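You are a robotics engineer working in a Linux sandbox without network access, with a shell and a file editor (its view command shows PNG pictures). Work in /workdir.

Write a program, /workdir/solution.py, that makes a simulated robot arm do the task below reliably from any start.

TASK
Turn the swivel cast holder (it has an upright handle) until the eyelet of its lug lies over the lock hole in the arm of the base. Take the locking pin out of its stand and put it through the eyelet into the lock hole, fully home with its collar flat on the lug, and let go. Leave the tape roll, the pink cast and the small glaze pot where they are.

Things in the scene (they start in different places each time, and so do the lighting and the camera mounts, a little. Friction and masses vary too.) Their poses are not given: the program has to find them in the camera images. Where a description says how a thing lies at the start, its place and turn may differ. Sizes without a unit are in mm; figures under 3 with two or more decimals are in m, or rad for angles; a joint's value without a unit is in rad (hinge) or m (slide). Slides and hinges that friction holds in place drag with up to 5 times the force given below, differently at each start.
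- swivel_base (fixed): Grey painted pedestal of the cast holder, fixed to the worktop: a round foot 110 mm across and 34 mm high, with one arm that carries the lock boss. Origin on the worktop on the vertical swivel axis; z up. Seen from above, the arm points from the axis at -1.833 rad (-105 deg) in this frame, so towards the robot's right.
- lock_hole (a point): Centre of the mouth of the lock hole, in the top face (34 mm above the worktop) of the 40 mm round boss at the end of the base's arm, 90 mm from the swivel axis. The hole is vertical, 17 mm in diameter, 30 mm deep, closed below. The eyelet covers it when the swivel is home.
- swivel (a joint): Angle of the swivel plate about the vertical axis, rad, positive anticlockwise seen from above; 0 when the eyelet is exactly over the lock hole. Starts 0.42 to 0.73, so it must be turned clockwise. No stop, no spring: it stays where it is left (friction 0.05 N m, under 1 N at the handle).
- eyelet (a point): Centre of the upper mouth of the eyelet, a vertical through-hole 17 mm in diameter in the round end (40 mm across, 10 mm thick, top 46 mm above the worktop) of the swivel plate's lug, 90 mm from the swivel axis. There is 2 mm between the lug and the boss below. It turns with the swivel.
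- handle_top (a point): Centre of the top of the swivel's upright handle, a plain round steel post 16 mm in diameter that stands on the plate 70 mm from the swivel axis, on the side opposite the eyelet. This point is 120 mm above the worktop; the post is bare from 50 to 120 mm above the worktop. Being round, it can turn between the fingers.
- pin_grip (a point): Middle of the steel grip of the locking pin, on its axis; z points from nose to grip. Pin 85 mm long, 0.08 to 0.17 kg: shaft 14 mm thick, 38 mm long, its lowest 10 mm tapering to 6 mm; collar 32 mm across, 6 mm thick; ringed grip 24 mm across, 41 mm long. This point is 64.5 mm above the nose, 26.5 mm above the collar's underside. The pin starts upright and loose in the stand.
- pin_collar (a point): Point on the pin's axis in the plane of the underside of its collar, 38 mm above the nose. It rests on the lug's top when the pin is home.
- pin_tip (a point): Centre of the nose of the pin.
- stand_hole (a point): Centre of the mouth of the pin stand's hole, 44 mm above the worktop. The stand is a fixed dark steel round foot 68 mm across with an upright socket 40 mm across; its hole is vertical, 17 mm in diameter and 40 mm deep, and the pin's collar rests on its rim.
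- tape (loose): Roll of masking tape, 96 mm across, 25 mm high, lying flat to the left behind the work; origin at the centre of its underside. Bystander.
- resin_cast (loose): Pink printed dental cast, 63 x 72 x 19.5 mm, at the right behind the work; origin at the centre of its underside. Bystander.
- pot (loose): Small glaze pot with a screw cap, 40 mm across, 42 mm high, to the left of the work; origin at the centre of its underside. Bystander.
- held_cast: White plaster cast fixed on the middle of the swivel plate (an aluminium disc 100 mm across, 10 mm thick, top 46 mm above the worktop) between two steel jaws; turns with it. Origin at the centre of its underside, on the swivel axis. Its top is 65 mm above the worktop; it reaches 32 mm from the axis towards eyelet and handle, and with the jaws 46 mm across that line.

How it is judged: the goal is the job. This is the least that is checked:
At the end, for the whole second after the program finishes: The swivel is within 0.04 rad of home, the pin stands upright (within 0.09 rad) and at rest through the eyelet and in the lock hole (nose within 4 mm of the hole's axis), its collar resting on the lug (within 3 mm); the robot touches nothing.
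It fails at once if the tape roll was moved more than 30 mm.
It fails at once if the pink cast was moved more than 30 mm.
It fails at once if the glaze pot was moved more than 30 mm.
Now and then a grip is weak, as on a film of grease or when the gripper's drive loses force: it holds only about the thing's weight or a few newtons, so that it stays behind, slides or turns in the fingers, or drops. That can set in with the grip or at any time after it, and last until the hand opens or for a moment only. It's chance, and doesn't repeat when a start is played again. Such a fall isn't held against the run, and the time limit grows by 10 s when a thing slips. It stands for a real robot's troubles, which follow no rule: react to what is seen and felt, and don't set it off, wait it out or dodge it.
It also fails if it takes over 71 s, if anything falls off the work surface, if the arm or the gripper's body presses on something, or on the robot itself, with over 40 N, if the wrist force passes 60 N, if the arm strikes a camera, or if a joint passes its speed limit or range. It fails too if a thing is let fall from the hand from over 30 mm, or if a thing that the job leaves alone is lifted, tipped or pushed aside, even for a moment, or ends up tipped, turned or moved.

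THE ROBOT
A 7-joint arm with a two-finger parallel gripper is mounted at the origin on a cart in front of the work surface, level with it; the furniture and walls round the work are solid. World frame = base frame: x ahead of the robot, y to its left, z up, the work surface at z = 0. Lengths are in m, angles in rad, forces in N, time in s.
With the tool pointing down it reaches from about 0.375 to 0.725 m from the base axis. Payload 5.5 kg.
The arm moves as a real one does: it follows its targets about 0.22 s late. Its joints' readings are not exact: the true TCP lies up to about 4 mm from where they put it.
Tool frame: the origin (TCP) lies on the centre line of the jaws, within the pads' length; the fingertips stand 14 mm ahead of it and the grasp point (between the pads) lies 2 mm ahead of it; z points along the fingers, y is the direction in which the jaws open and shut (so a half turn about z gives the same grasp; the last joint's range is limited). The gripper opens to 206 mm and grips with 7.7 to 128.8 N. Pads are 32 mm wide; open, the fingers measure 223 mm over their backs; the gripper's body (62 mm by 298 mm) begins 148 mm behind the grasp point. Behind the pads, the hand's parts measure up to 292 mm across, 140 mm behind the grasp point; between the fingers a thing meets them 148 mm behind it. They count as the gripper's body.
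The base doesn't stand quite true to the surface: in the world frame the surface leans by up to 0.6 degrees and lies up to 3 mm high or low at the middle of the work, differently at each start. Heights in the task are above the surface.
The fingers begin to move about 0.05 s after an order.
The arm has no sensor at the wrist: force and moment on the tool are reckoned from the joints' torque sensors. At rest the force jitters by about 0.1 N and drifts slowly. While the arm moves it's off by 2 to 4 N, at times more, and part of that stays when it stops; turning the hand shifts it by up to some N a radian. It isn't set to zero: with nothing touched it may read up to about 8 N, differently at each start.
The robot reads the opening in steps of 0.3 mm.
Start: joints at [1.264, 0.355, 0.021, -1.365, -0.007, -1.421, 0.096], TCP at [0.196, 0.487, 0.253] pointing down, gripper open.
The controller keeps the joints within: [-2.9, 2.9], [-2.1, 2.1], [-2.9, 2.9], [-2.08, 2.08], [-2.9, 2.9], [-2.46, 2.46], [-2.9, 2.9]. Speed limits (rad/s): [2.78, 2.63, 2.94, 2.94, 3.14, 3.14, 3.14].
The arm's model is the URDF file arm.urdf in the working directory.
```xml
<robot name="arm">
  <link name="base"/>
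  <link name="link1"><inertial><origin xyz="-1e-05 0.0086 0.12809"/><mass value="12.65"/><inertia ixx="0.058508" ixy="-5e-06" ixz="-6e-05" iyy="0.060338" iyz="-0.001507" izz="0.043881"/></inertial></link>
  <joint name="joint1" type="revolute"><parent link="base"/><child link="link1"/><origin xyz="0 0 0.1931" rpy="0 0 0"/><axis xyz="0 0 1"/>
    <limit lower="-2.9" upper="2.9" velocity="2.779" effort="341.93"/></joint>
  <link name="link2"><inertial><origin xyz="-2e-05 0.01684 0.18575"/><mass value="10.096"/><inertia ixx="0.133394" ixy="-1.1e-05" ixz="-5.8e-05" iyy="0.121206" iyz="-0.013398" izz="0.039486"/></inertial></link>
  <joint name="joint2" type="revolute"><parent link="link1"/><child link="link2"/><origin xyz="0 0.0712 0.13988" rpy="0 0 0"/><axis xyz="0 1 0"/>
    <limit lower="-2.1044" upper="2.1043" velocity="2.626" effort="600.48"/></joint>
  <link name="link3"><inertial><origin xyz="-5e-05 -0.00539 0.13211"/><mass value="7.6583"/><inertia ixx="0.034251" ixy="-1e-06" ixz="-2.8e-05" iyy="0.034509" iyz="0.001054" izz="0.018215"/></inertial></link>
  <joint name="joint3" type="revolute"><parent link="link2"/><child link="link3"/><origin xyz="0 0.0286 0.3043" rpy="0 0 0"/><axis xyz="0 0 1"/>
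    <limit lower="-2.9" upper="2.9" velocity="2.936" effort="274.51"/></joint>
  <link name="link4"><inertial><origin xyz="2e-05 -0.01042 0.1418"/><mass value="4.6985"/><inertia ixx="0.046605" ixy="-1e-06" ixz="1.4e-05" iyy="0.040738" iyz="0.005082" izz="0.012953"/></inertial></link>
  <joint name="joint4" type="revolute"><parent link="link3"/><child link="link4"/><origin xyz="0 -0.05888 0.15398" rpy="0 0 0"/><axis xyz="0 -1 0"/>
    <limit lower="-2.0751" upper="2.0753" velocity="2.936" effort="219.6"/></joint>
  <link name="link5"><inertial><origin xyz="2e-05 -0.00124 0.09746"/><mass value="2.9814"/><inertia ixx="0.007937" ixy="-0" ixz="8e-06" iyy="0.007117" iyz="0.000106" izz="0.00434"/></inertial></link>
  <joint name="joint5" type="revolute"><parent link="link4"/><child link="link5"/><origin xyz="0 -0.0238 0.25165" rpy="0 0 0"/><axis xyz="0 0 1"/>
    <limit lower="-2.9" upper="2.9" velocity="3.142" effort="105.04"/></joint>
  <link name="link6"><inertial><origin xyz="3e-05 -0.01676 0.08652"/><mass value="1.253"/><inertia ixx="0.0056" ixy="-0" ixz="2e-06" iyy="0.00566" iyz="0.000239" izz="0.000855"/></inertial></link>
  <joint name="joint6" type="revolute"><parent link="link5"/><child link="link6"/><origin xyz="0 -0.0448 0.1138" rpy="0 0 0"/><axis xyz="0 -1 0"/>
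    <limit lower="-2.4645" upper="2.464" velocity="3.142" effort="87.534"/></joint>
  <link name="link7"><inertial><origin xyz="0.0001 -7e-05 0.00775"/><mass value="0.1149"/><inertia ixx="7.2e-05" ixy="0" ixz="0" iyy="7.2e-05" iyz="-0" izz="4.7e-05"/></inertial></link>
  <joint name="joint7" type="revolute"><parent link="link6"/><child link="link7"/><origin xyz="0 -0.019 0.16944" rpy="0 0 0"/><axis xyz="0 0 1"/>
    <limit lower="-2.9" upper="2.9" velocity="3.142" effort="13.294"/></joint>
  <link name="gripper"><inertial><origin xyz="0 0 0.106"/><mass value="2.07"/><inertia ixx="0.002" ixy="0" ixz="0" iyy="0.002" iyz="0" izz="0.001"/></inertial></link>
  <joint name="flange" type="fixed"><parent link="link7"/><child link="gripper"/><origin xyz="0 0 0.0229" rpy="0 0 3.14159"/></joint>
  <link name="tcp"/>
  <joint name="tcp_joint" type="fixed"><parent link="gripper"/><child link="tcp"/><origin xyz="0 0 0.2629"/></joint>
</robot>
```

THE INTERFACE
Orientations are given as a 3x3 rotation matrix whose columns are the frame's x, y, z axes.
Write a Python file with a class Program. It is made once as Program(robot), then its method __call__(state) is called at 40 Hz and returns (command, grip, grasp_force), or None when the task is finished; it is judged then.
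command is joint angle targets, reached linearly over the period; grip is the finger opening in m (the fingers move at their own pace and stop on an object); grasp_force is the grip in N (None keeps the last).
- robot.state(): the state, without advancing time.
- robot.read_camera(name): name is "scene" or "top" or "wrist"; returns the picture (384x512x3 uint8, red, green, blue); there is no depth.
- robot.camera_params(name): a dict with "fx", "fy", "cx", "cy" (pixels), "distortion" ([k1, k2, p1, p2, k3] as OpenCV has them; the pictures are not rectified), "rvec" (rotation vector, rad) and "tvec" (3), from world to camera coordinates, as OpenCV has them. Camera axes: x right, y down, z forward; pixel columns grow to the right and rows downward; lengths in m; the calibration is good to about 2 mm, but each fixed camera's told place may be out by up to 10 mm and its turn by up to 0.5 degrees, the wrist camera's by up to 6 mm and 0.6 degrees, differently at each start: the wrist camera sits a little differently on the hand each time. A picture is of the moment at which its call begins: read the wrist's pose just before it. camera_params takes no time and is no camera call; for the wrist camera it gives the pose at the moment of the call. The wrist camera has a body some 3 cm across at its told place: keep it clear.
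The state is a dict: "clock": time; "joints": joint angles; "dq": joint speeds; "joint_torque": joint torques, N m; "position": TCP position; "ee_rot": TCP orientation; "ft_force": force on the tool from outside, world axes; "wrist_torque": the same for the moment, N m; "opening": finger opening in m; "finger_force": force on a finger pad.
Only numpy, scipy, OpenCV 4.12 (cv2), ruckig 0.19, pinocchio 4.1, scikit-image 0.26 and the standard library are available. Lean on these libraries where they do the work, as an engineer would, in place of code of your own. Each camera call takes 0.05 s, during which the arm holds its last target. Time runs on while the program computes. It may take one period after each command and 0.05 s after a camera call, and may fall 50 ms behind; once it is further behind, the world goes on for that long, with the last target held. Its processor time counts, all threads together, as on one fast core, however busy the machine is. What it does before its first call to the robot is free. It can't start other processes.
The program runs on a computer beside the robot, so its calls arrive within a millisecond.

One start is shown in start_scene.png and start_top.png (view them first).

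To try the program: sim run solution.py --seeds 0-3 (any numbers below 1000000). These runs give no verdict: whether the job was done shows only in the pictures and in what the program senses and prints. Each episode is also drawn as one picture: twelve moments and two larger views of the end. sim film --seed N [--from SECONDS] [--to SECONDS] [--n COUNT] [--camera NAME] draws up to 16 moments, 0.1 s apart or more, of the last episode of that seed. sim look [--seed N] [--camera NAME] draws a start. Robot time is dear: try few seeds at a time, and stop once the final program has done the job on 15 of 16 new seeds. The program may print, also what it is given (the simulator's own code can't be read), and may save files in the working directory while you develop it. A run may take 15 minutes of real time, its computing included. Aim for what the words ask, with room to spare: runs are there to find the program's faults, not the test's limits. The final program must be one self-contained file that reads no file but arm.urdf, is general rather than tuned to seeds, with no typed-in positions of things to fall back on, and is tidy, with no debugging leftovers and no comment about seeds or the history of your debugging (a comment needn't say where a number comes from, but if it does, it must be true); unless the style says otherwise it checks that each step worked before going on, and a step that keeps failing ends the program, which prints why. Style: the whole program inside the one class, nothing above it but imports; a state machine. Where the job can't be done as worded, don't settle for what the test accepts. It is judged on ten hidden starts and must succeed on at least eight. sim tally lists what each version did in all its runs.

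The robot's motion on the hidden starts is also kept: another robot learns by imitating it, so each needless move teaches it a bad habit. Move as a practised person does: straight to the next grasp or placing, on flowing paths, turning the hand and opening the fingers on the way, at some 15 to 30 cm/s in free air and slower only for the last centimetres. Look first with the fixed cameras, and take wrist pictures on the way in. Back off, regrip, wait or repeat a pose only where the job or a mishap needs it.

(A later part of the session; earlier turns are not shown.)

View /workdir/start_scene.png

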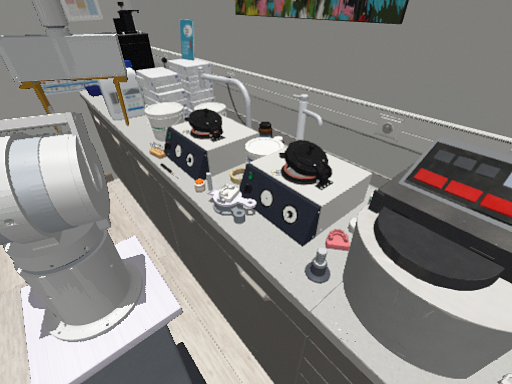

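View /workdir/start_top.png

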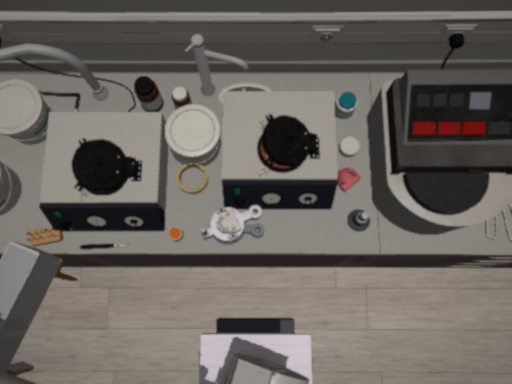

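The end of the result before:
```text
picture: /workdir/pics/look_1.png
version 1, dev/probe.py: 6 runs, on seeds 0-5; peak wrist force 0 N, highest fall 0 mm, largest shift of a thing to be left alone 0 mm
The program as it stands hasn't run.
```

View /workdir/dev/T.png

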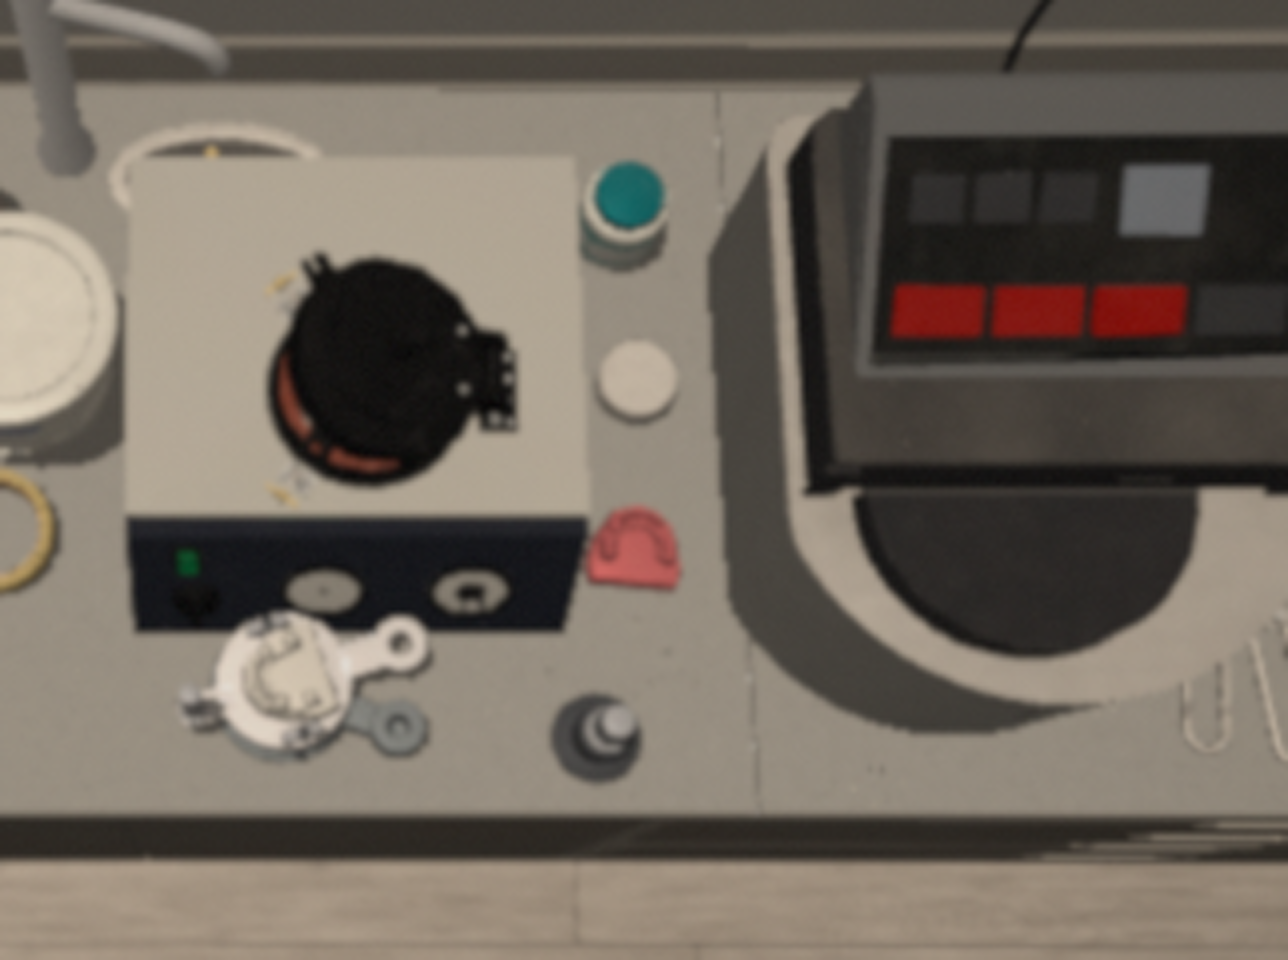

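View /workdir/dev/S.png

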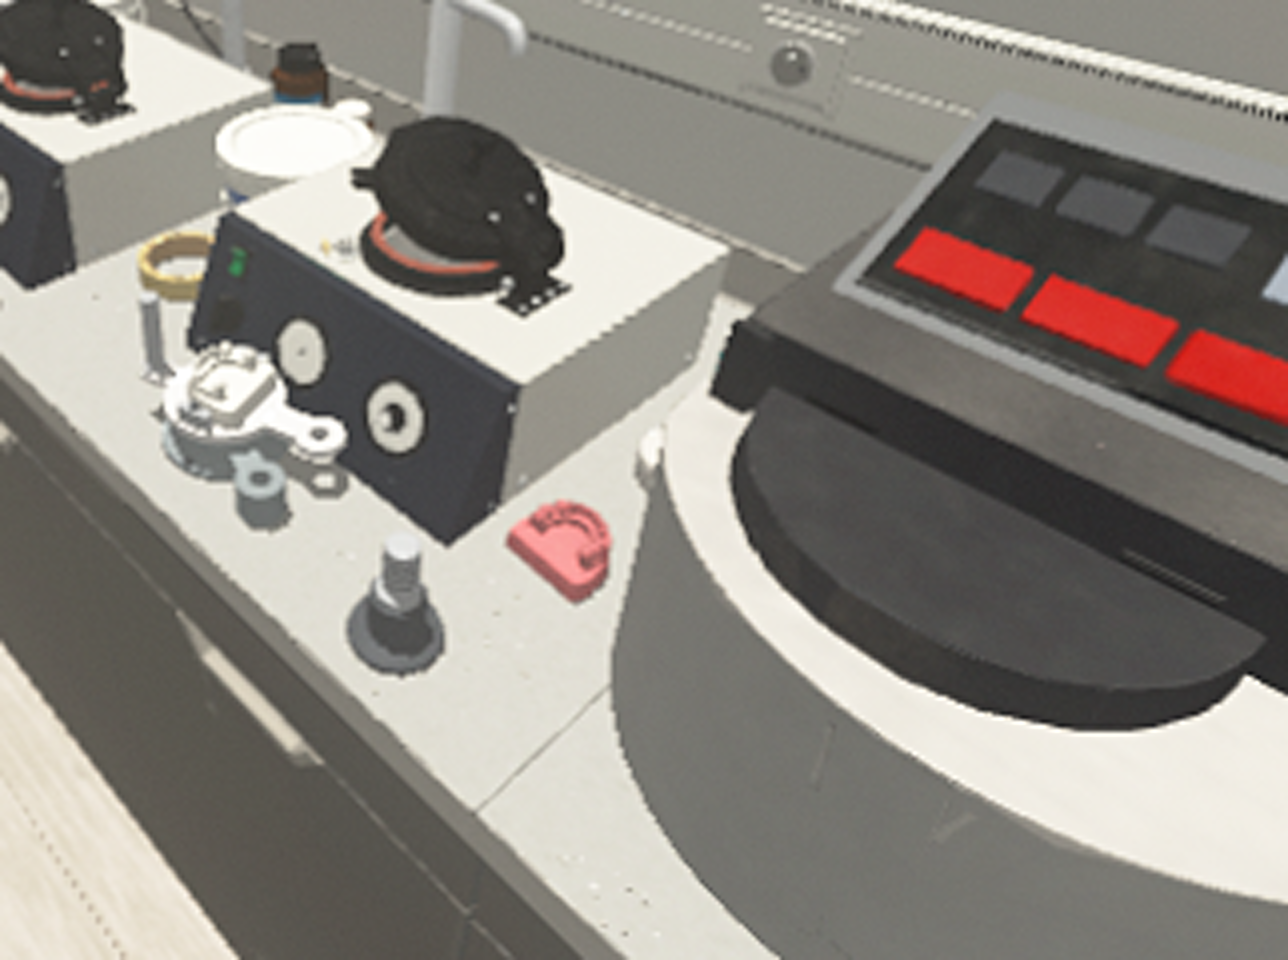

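```bash
cd /workdir; cat > dev/tri.py <<'E'
import pickle,cv2,numpy as np
np.set_printoptions(precision=3,suppress=True)
d=pickle.load(open('dev/probe_3.pkl','rb'))
def ray(n,uv):
    p=d[n][0];R=cv2.Rodrigues(p['rvec'])[0];c=-R.T@p['tvec']
    o={'top':(190,50),'scene':(190,110)}[n]
    u=(np.array(uv)+.5)/4-.5+o
    K=np.array([[p['fx'],0,p['cx']],[0,p['fy'],p['cy']],[0,0,1]])
    x=cv2.undistortPoints(u.reshape(1,1,2),K,p['distortion']).ravel()
    v=R.T@np.r_[x,1];return c,v/np.linalg.norm(v)
def tri(a,b):
    c1,v1=ray('top',a);c2,v2=ray('scene',b)
    t=np.linalg.lstsq(np.c_[v1,-v2],c2-c1,rcond=None)[0]
    return (c1+t[0]*v1+c2+t[1]*v2)/2, np.linalg.norm(c1+t[0]*v1-c2-t[1]*v2)
for n,a,b in [('mach top front R',(588,518),(524,388)),('mach top front L',(128,518),(236,212)),('mach bottom R',(563,630),(447,545)),('back R',(574,157),(728,248)),
 ('lid tab',(315,260),(358,178)),('lid screw',(464,388),(494,216)),('tub black corner',(808,492),(745,325)),('panel corner',(860,372),(835,290)),('panel back',(890,138),(995,120)),('lid corner',(858,497),(768,388)),
 ('pin top',(617,720),(402,548)),('eyelet',(401,643),(320,434)),('lock',(399,726),(260,478)),('handle',(188,697),(149,298)),('knob',(195,597),(226,315))]:
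    print(n,*tri(a,b))
def onz(a,z):
    c,v=ray('top',a);return c+v*(z-c[2])/v[2]
for a in [(790,520),(850,620),(950,680),(1060,705)]: print('tub rim',onz(a,.23))
print('lid front',onz((370,485),.15),onz((370,460),.19),'edge',onz((500,815),0))
E
python dev/tri.py
```

```text
mach top front R [ 0.576 -0.231  0.131] 0.0016699327866834673
mach top front L [0.577 0.091 0.138] 0.0005571831331029727
mach bottom R [ 0.518 -0.228  0.011] 0.0048256306238343046
back R [ 0.846 -0.231  0.133] 0.002484439883708521
lid tab [ 0.697 -0.011  0.19 ] 0.10569967769028715
lid screw [ 0.647 -0.137  0.203] 0.001330769921942786
tub black corner [ 0.567 -0.356  0.255] 0.02305926194032635
panel corner [ 0.636 -0.382  0.262] 0.00010396929624394858
panel back [ 0.766 -0.391  0.326] 0.002767371075107791
lid corner [ 0.564 -0.387  0.233] 0.005722459616453001
pin top [ 0.439 -0.251  0.086] 0.0031545953994384385
eyelet [ 0.502 -0.103  0.047] 0.0027939851181927457
lock [ 0.442 -0.101  0.037] 0.003489919235933606
handle [0.452 0.05  0.124] 0.0008586458350071612
knob [0.532 0.049 0.07 ] 0.006763859499053659
tub rim [ 0.548 -0.341  0.23 ]
tub rim [ 0.482 -0.374  0.23 ]
tub rim [ 0.443 -0.433  0.23 ]
tub rim [ 0.427 -0.5    0.23 ]
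lid front [ 0.596 -0.077  0.15 ] [ 0.602 -0.075  0.19 ] edge [ 0.382 -0.178  0.   ]
```

```bash
cd /workdir; time sim look --seed 10 --camera top; python -c "
import cv2,glob
for f in sorted(glob.glob('pics/*')): print(f,cv2.imread(f).shape)"
```

```text
picture: /workdir/pics/look_2.png
pics/look_1.png (384, 512, 3)
pics/look_2.png (384, 512, 3)

real	0m8.642s
user	0m0.042s
sys	0m0.009s
```

```bash
cd /workdir; mkdir -p dev/looks; for s in $(seq 100 139); do f=$(sim look --seed $s --camera top | sed 's/picture: //'); mv $f dev/looks/top_$s.png; done; python - <<'E'
import cv2,glob,numpy as np
L=[cv2.resize(cv2.imread(f)[165:270,160:400],None,fx=1.5,fy=1.5,interpolation=cv2.INTER_CUBIC) for f in sorted(glob.glob('dev/looks/top*'))]
cv2.imwrite('dev/T.png',np.vstack([np.hstack(L[i:i+5]) for i in range(0,40,5)]))
E
```

View /workdir/dev/T.png

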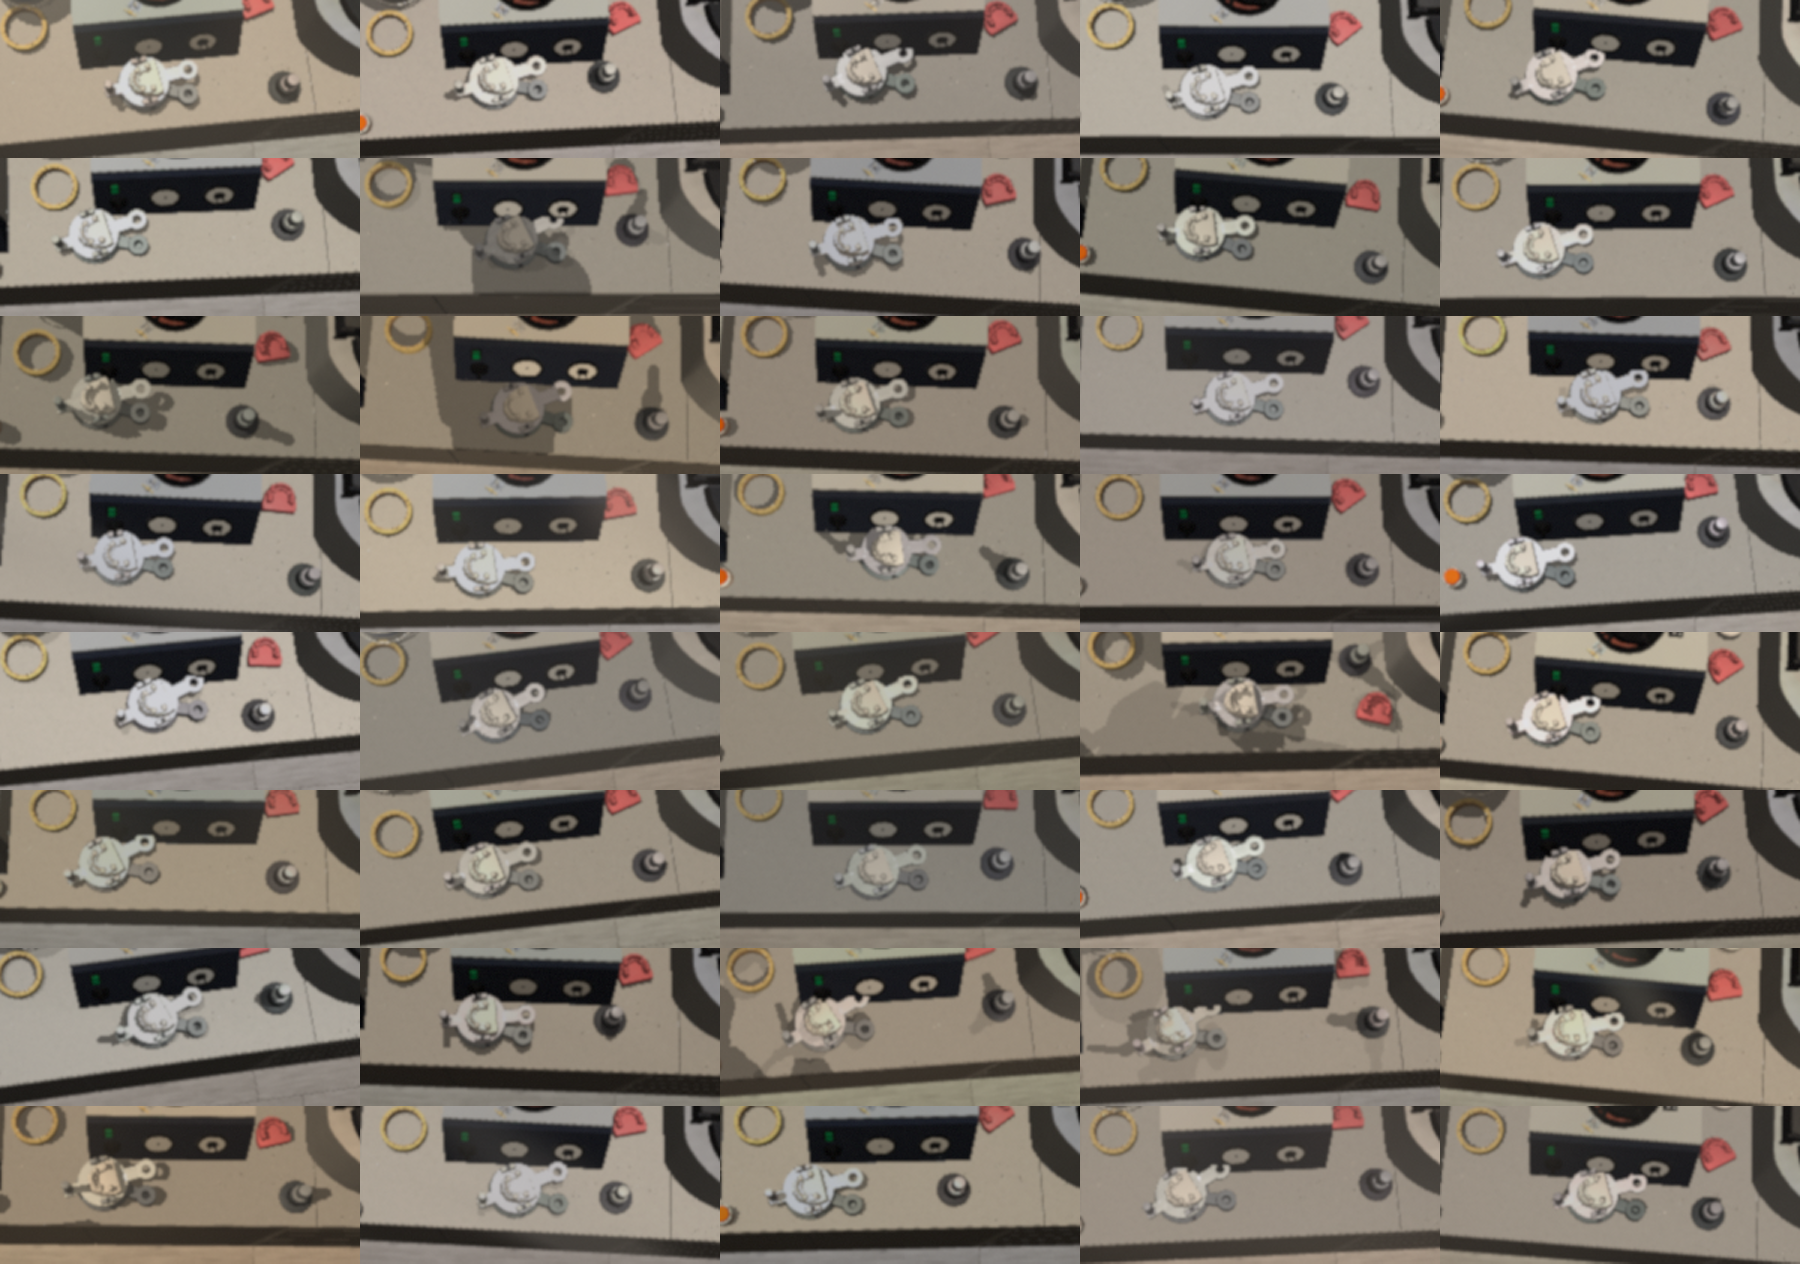

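```bash
cd /workdir; cat > dev/explore.py <<'E'
import numpy as np, cv2, pickle, pinocchio as pin
from scipy.spatial.transform import Rotation as Rot
class Program:
    def __init__(s, robot):
        s.r=robot; s.m=pin.buildModelFromUrdf('arm.urdf'); s.d=s.m.createData(); s.f=s.m.getFrameId('tcp')
        s.g=None; s.log=[]; s.pics=[]; s.grip=0.206
    def ik(s,p):
        R=Rot.from_euler('z',p[3]).as_matrix()@np.diag([1,-1,-1.])
        for _ in range(3):
            J=pin.computeFrameJacobian(s.m,s.d,s.q,s.f,pin.LOCAL_WORLD_ALIGNED); pin.framesForwardKinematics(s.m,s.d,s.q); T=s.d.oMf[s.f]
            e=np.r_[p[:3]-T.translation,pin.log3(R@T.rotation.T)]
            Ji=np.linalg.pinv(J); n=np.zeros(7); n[2]=-0.01*s.q[2]
            s.q=s.q+Ji@e+n-Ji@J@n
    def go(s,p,T,hold=0.5):
        p0=s.p.copy(); n=int(T*40)
        for i in range(1,n+1):
            u=i/n; s.p=p0+(np.array(p)-p0)*(10*u**3-15*u**4+6*u**5); s.ik(s.p); yield
        for i in range(int(hold*40)): yield
    def snap(s,n='wrist'):
        st=s.r.state(); s.pics.append((n,st,s.r.camera_params(n),s.r.read_camera(n)))
    def run(s):
        s.snap('top'); s.snap(); s.grip=0.07
        y=-1.26
        yield from s.go([.452,.06,.23,y],2.2); s.snap()
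        yield from s.go([.452,.05,.16,y],.8); s.snap()
        s.grip=0.016
        yield from s.go([.442,-.10,.16,-1.4],1.); s.snap()
        s.grip=0.06
        yield from s.go([.439,-.24,.2,-1.4],1.); s.snap()
        yield from s.go([.439,-.25,.125,-1.4],.8); s.snap(); s.snap('scene'); s.snap('top')
        pickle.dump((s.log,s.pics),open('dev/explore.pkl','wb'))
    def __call__(s, st):
        if s.g is None:
            s.q=st['joints'].copy(); s.p=np.r_[st['position'],np.arctan2(st['ee_rot'][1,0],st['ee_rot'][0,0])]; s.g=s.run()
        try: next(s.g)
        except StopIteration: return None
        s.log.append((st,s.p.copy(),s.q.copy()))
        return s.q,s.grip,20
E
sim run dev/explore.py --seeds 3; python - <<'E'
import pickle,cv2,numpy as np
log,P=pickle.load(open('dev/explore.pkl','rb'))
L=[cv2.resize(p[3],None,fx=1.75,fy=1.75,interpolation=cv2.INTER_CUBIC)[...,::-1] for p in P[2:8]]
cv2.imwrite('dev/W.png',np.vstack([np.hstack(L[i:i+2]) for i in (0,2,4)]))
np.set_printoptions(precision=4,suppress=True,linewidth=200)
for st,p,q in log[::6]: print(round(st['clock'],3),p,(st['position']-p[:3])*1000,st['ft_force'].round(1),round(st['opening'],4),st['finger_force'])
print(q)
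E
```

View /workdir/dev/W.png

```text
seed 3: ran (10.05 s)
  peaks (forces smoothed over 0.04 s; joint_speed as a share of its limit): {'wrist_N': 2.01, 'joint_speed': 0.33}
seed 3 drawn, picture: /workdir/pics/film_7_3.png
1 run
0.0 [0.1954 0.4869 0.2521 1.189 ] [-0.0037  0.0062  0.0003] [1.1 0.9 1.9] 0.2057 0.0
0.25 [0.1966 0.485  0.252  1.1781] [-1.1407  1.9019  0.099 ] [1.1 0.9 1.9] 0.1899 0.0
0.4 [0.202  0.476  0.2515 1.1265] [-6.3071 10.7456  0.5941] [0.5 1.4 1.4] 0.1528 0.0
0.55 [0.2136 0.4566 0.2505 1.0155] [-14.1182  26.1654   2.0313] [0.5 1.7 1.7] 0.1142 0.0
0.7 [0.232  0.426  0.2489 0.8396] [-25.9529  42.1207   2.2809] [0.3 1.4 0.3] 0.0771 0.0
0.85 [0.2567 0.385  0.2468 0.6044] [-36.1797  59.1788   3.2297] [-1.2  2.  -0.7] 0.0703 0.0
1.0 [0.2861 0.336  0.2443 0.3237] [-44.075   73.4332   4.1369] [-0.2  1.6 -0.3] 0.07 0.0
1.15 [0.3182 0.2825 0.2415 0.0167] [-49.2348  82.8608   4.7205] [ 0.2  0.7 -0.2] 0.07 0.0
1.3 [ 0.3508  0.2284  0.2387 -0.2942] [-51.0462  86.7245   5.0016] [ 1.2  1.8 -0.2] 0.07 0.0
1.45 [ 0.3814  0.1775  0.2361 -0.586 ] [-49.3263  84.5054   4.9133] [ 0.5 -0.3 -0.5] 0.07 0.0
1.6 [ 0.4078  0.1335  0.2338 -0.8382] [-44.4775  76.2245   6.3433] [ 0.9 -2.7  1.2] 0.07 0.0
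1.75 [ 0.4284  0.0992  0.232  -1.0349] [-39.0855  61.3649   4.3387] [-0.  -2.5  1. ] 0.07 0.0
1.9 [ 0.4423  0.0761  0.2308 -1.1676] [-28.6694  44.8556   3.5911] [-0.6 -2.2 -0.4] 0.07 0.0
2.05 [ 0.4497  0.0639  0.2302 -1.2377] [-17.3123  26.1226   2.9657] [-0.4 -2.8 -1.6] 0.07 0.0
2.2 [ 0.4519  0.0602  0.23   -1.2591] [-7.9175  8.6556  2.524 ] [-2.  -1.8 -0.5] 0.07 0.0
2.35 [ 0.452  0.06   0.23  -1.26 ] [-2.9553  3.0608  1.2098] [-2.4 -1.6  0.6] 0.07 0.0
2.5 [ 0.452  0.06   0.23  -1.26 ] [-0.4118  2.0969 -0.4807] [-1.4 -2.6 -0.5] 0.07 0.0
2.65 [ 0.452  0.06   0.23  -1.26 ] [-0.2126  1.0577 -0.8196] [-2.  -2.4  0.1] 0.07 0.0
2.8 [ 0.452  0.06   0.23  -1.26 ] [-0.4198  0.3779 -0.807 ] [-1.8 -2.6 -0.4] 0.07 0.0
3.0 [ 0.452   0.0593  0.2249 -1.26  ] [-0.2421  0.8842  4.3387] [-1.7 -2.7 -0.8] 0.07 0.0
3.15 [ 0.452   0.0567  0.207  -1.26  ] [ 0.823   3.5641 22.2516] [-1.7 -3.   1.5] 0.07 0.0
3.3 [ 0.452   0.0533  0.183  -1.26  ] [ 1.6532  5.6216 34.6572] [-0.2 -3.1  2.3] 0.07 0.0
3.45 [ 0.452   0.0507  0.1651 -1.26  ] [-0.2363  4.4874 33.2971] [-0.6 -3.2  2.1] 0.07 0.0
3.6 [ 0.452  0.05   0.16  -1.26 ] [-1.1378  2.0169 18.2321] [-0.5 -2.1  0.7] 0.07 0.0
3.75 [ 0.452  0.05   0.16  -1.26 ] [-1.427   0.1486  5.5685] [-1.2 -1.4  0.5] 0.07 0.0
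3.9 [ 0.452  0.05   0.16  -1.26 ] [0.2511 0.2596 2.1038] [-1.7 -2.   1. ] 0.07 0.0
4.05 [ 0.452  0.05   0.16  -1.26 ] [0.9379 0.1652 1.37  ] [-1.7 -1.4  1.1] 0.07 0.0
4.25 [ 0.452   0.0494  0.16   -1.2605] [0.2252 0.8538 0.3498] [-1.2 -1.6  1.8] 0.07 0.0
4.4 [ 0.4512  0.0382  0.16   -1.271 ] [ 0.8372 11.6386 -0.2395] [-1.9 -1.9  2.3] 0.0422 0.0
4.55 [ 0.4492  0.0087  0.16   -1.2985] [ 1.6426 35.8034 -2.3629] [-0.9 -0.   1.1] 0.0176 0.0
4.7 [ 0.4465 -0.032   0.16   -1.3366] [ 3.0187 56.5326 -2.1395] [-1.4  0.1  0.3] 0.0161 0.0
4.85 [ 0.444  -0.0703  0.16   -1.3723] [ 4.1816 62.7777 -1.7667] [-0.5  0.4  0.4] 0.0161 0.0
5.0 [ 0.4424 -0.0939  0.16   -1.3943] [ 2.9808 47.4269 -1.5834] [-0.4 -2.1 -1.1] 0.0161 0.0
5.15 [ 0.442 -0.1    0.16  -1.4  ] [-0.7345 20.8574 -1.2002] [-0.8 -2.6 -0.9] 0.0161 0.0
5.3 [ 0.442 -0.1    0.16  -1.4  ] [-1.935   3.028  -0.3222] [-1.  -1.8 -0.2] 0.0161 0.0
5.45 [ 0.442 -0.1    0.16  -1.4  ] [0.1638 1.0559 0.0126] [-0.4 -2.1 -0.1] 0.0161 0.0
5.6 [ 0.442 -0.1    0.16  -1.4  ] [1.1434 1.2696 0.0501] [-0.5 -2.1 -0.4] 0.0161 0.0
5.8 [ 0.442  -0.1005  0.1602 -1.4   ] [ 0.6512  1.5037 -0.2783] [ 0.6 -2.4  0.1] 0.0161 0.0
5.95 [ 0.4418 -0.111   0.1632 -1.4   ] [ 0.5279 10.9406 -3.3638] [ 0.8 -1.8 -0.5] 0.0437 0.0
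6.1 [ 0.4412 -0.1385  0.171  -1.4   ] [ -0.1891  33.8123 -11.0801] [ 0.7  1.4 -0.8] 0.0592 0.0
6.25 [ 0.4404 -0.1766  0.1819 -1.4   ] [  0.3493  53.3234 -16.1275] [ 0.2 -0.2 -0. ] 0.0601 0.0
6.4 [ 0.4396 -0.2123  0.1921 -1.4   ] [  1.8539  56.9416 -15.0164] [-1.4 -0.4 -0.4] 0.0601 0.0
6.55 [ 0.4391 -0.2343  0.1984 -1.4   ] [  2.1368  41.9293 -10.6306] [-1.3 -1.2  0.4] 0.0601 0.0
6.7 [ 0.439 -0.24   0.2   -1.4  ] [ 1.6144 17.3575 -4.0498] [-0.6 -2.5  0.4] 0.0601 0.0
6.85 [ 0.439 -0.24   0.2   -1.4  ] [ 0.6881  2.6288 -0.3008] [-2.2 -2.8 -0.5] 0.0601 0.0
7.0 [ 0.439 -0.24   0.2   -1.4  ] [-0.3969  1.4971 -0.3595] [-1.6 -1.9  0.1] 0.0601 0.0
7.15 [ 0.439 -0.24   0.2   -1.4  ] [-0.1568  1.6267 -0.2004] [-1.4 -2.6 -0.3] 0.0601 0.0
7.35 [ 0.439  -0.2401  0.1995 -1.4   ] [0.3462 1.0201 0.5673] [-1.5 -2.6 -0.3] 0.0601 0.0
7.5 [ 0.439  -0.2414  0.1896 -1.4   ] [ 0.1947  1.6093 10.3681] [-1.6 -2.7 -0.5] 0.0601 0.0
7.65 [ 0.439  -0.2444  0.1669 -1.4   ] [ 1.6223  3.3373 30.124 ] [-0.4 -2.4  3. ] 0.0601 0.0
7.8 [ 0.439  -0.2477  0.1419 -1.4   ] [ 1.3128  4.4416 37.7796] [-0.  -2.9  2. ] 0.0601 0.0
7.95 [ 0.439  -0.2497  0.1272 -1.4   ] [-1.2046  3.9884 28.1177] [ 0.3 -2.5  2. ] 0.0601 0.0
8.1 [ 0.439 -0.25   0.125 -1.4  ] [-2.2836  2.1296 10.4293] [-1.2 -3.3  0.4] 0.0601 0.0
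8.25 [ 0.439 -0.25   0.125 -1.4  ] [-1.3719  0.9654  2.096 ] [-1.1 -3.1 -0.4] 0.0601 0.0
8.4 [ 0.439 -0.25   0.125 -1.4  ] [ 0.4814 -0.1037  1.2757] [-1.1 -3.7  0.5] 0.0601 0.0
8.55 [ 0.439 -0.25   0.125 -1.4  ] [ 0.5983 -0.175   0.8794] [-1.6 -3.2 -0. ] 0.0601 0.0
[-0.3713  0.4271 -0.0753 -1.6363  0.0354 -1.0794  0.9434]
```

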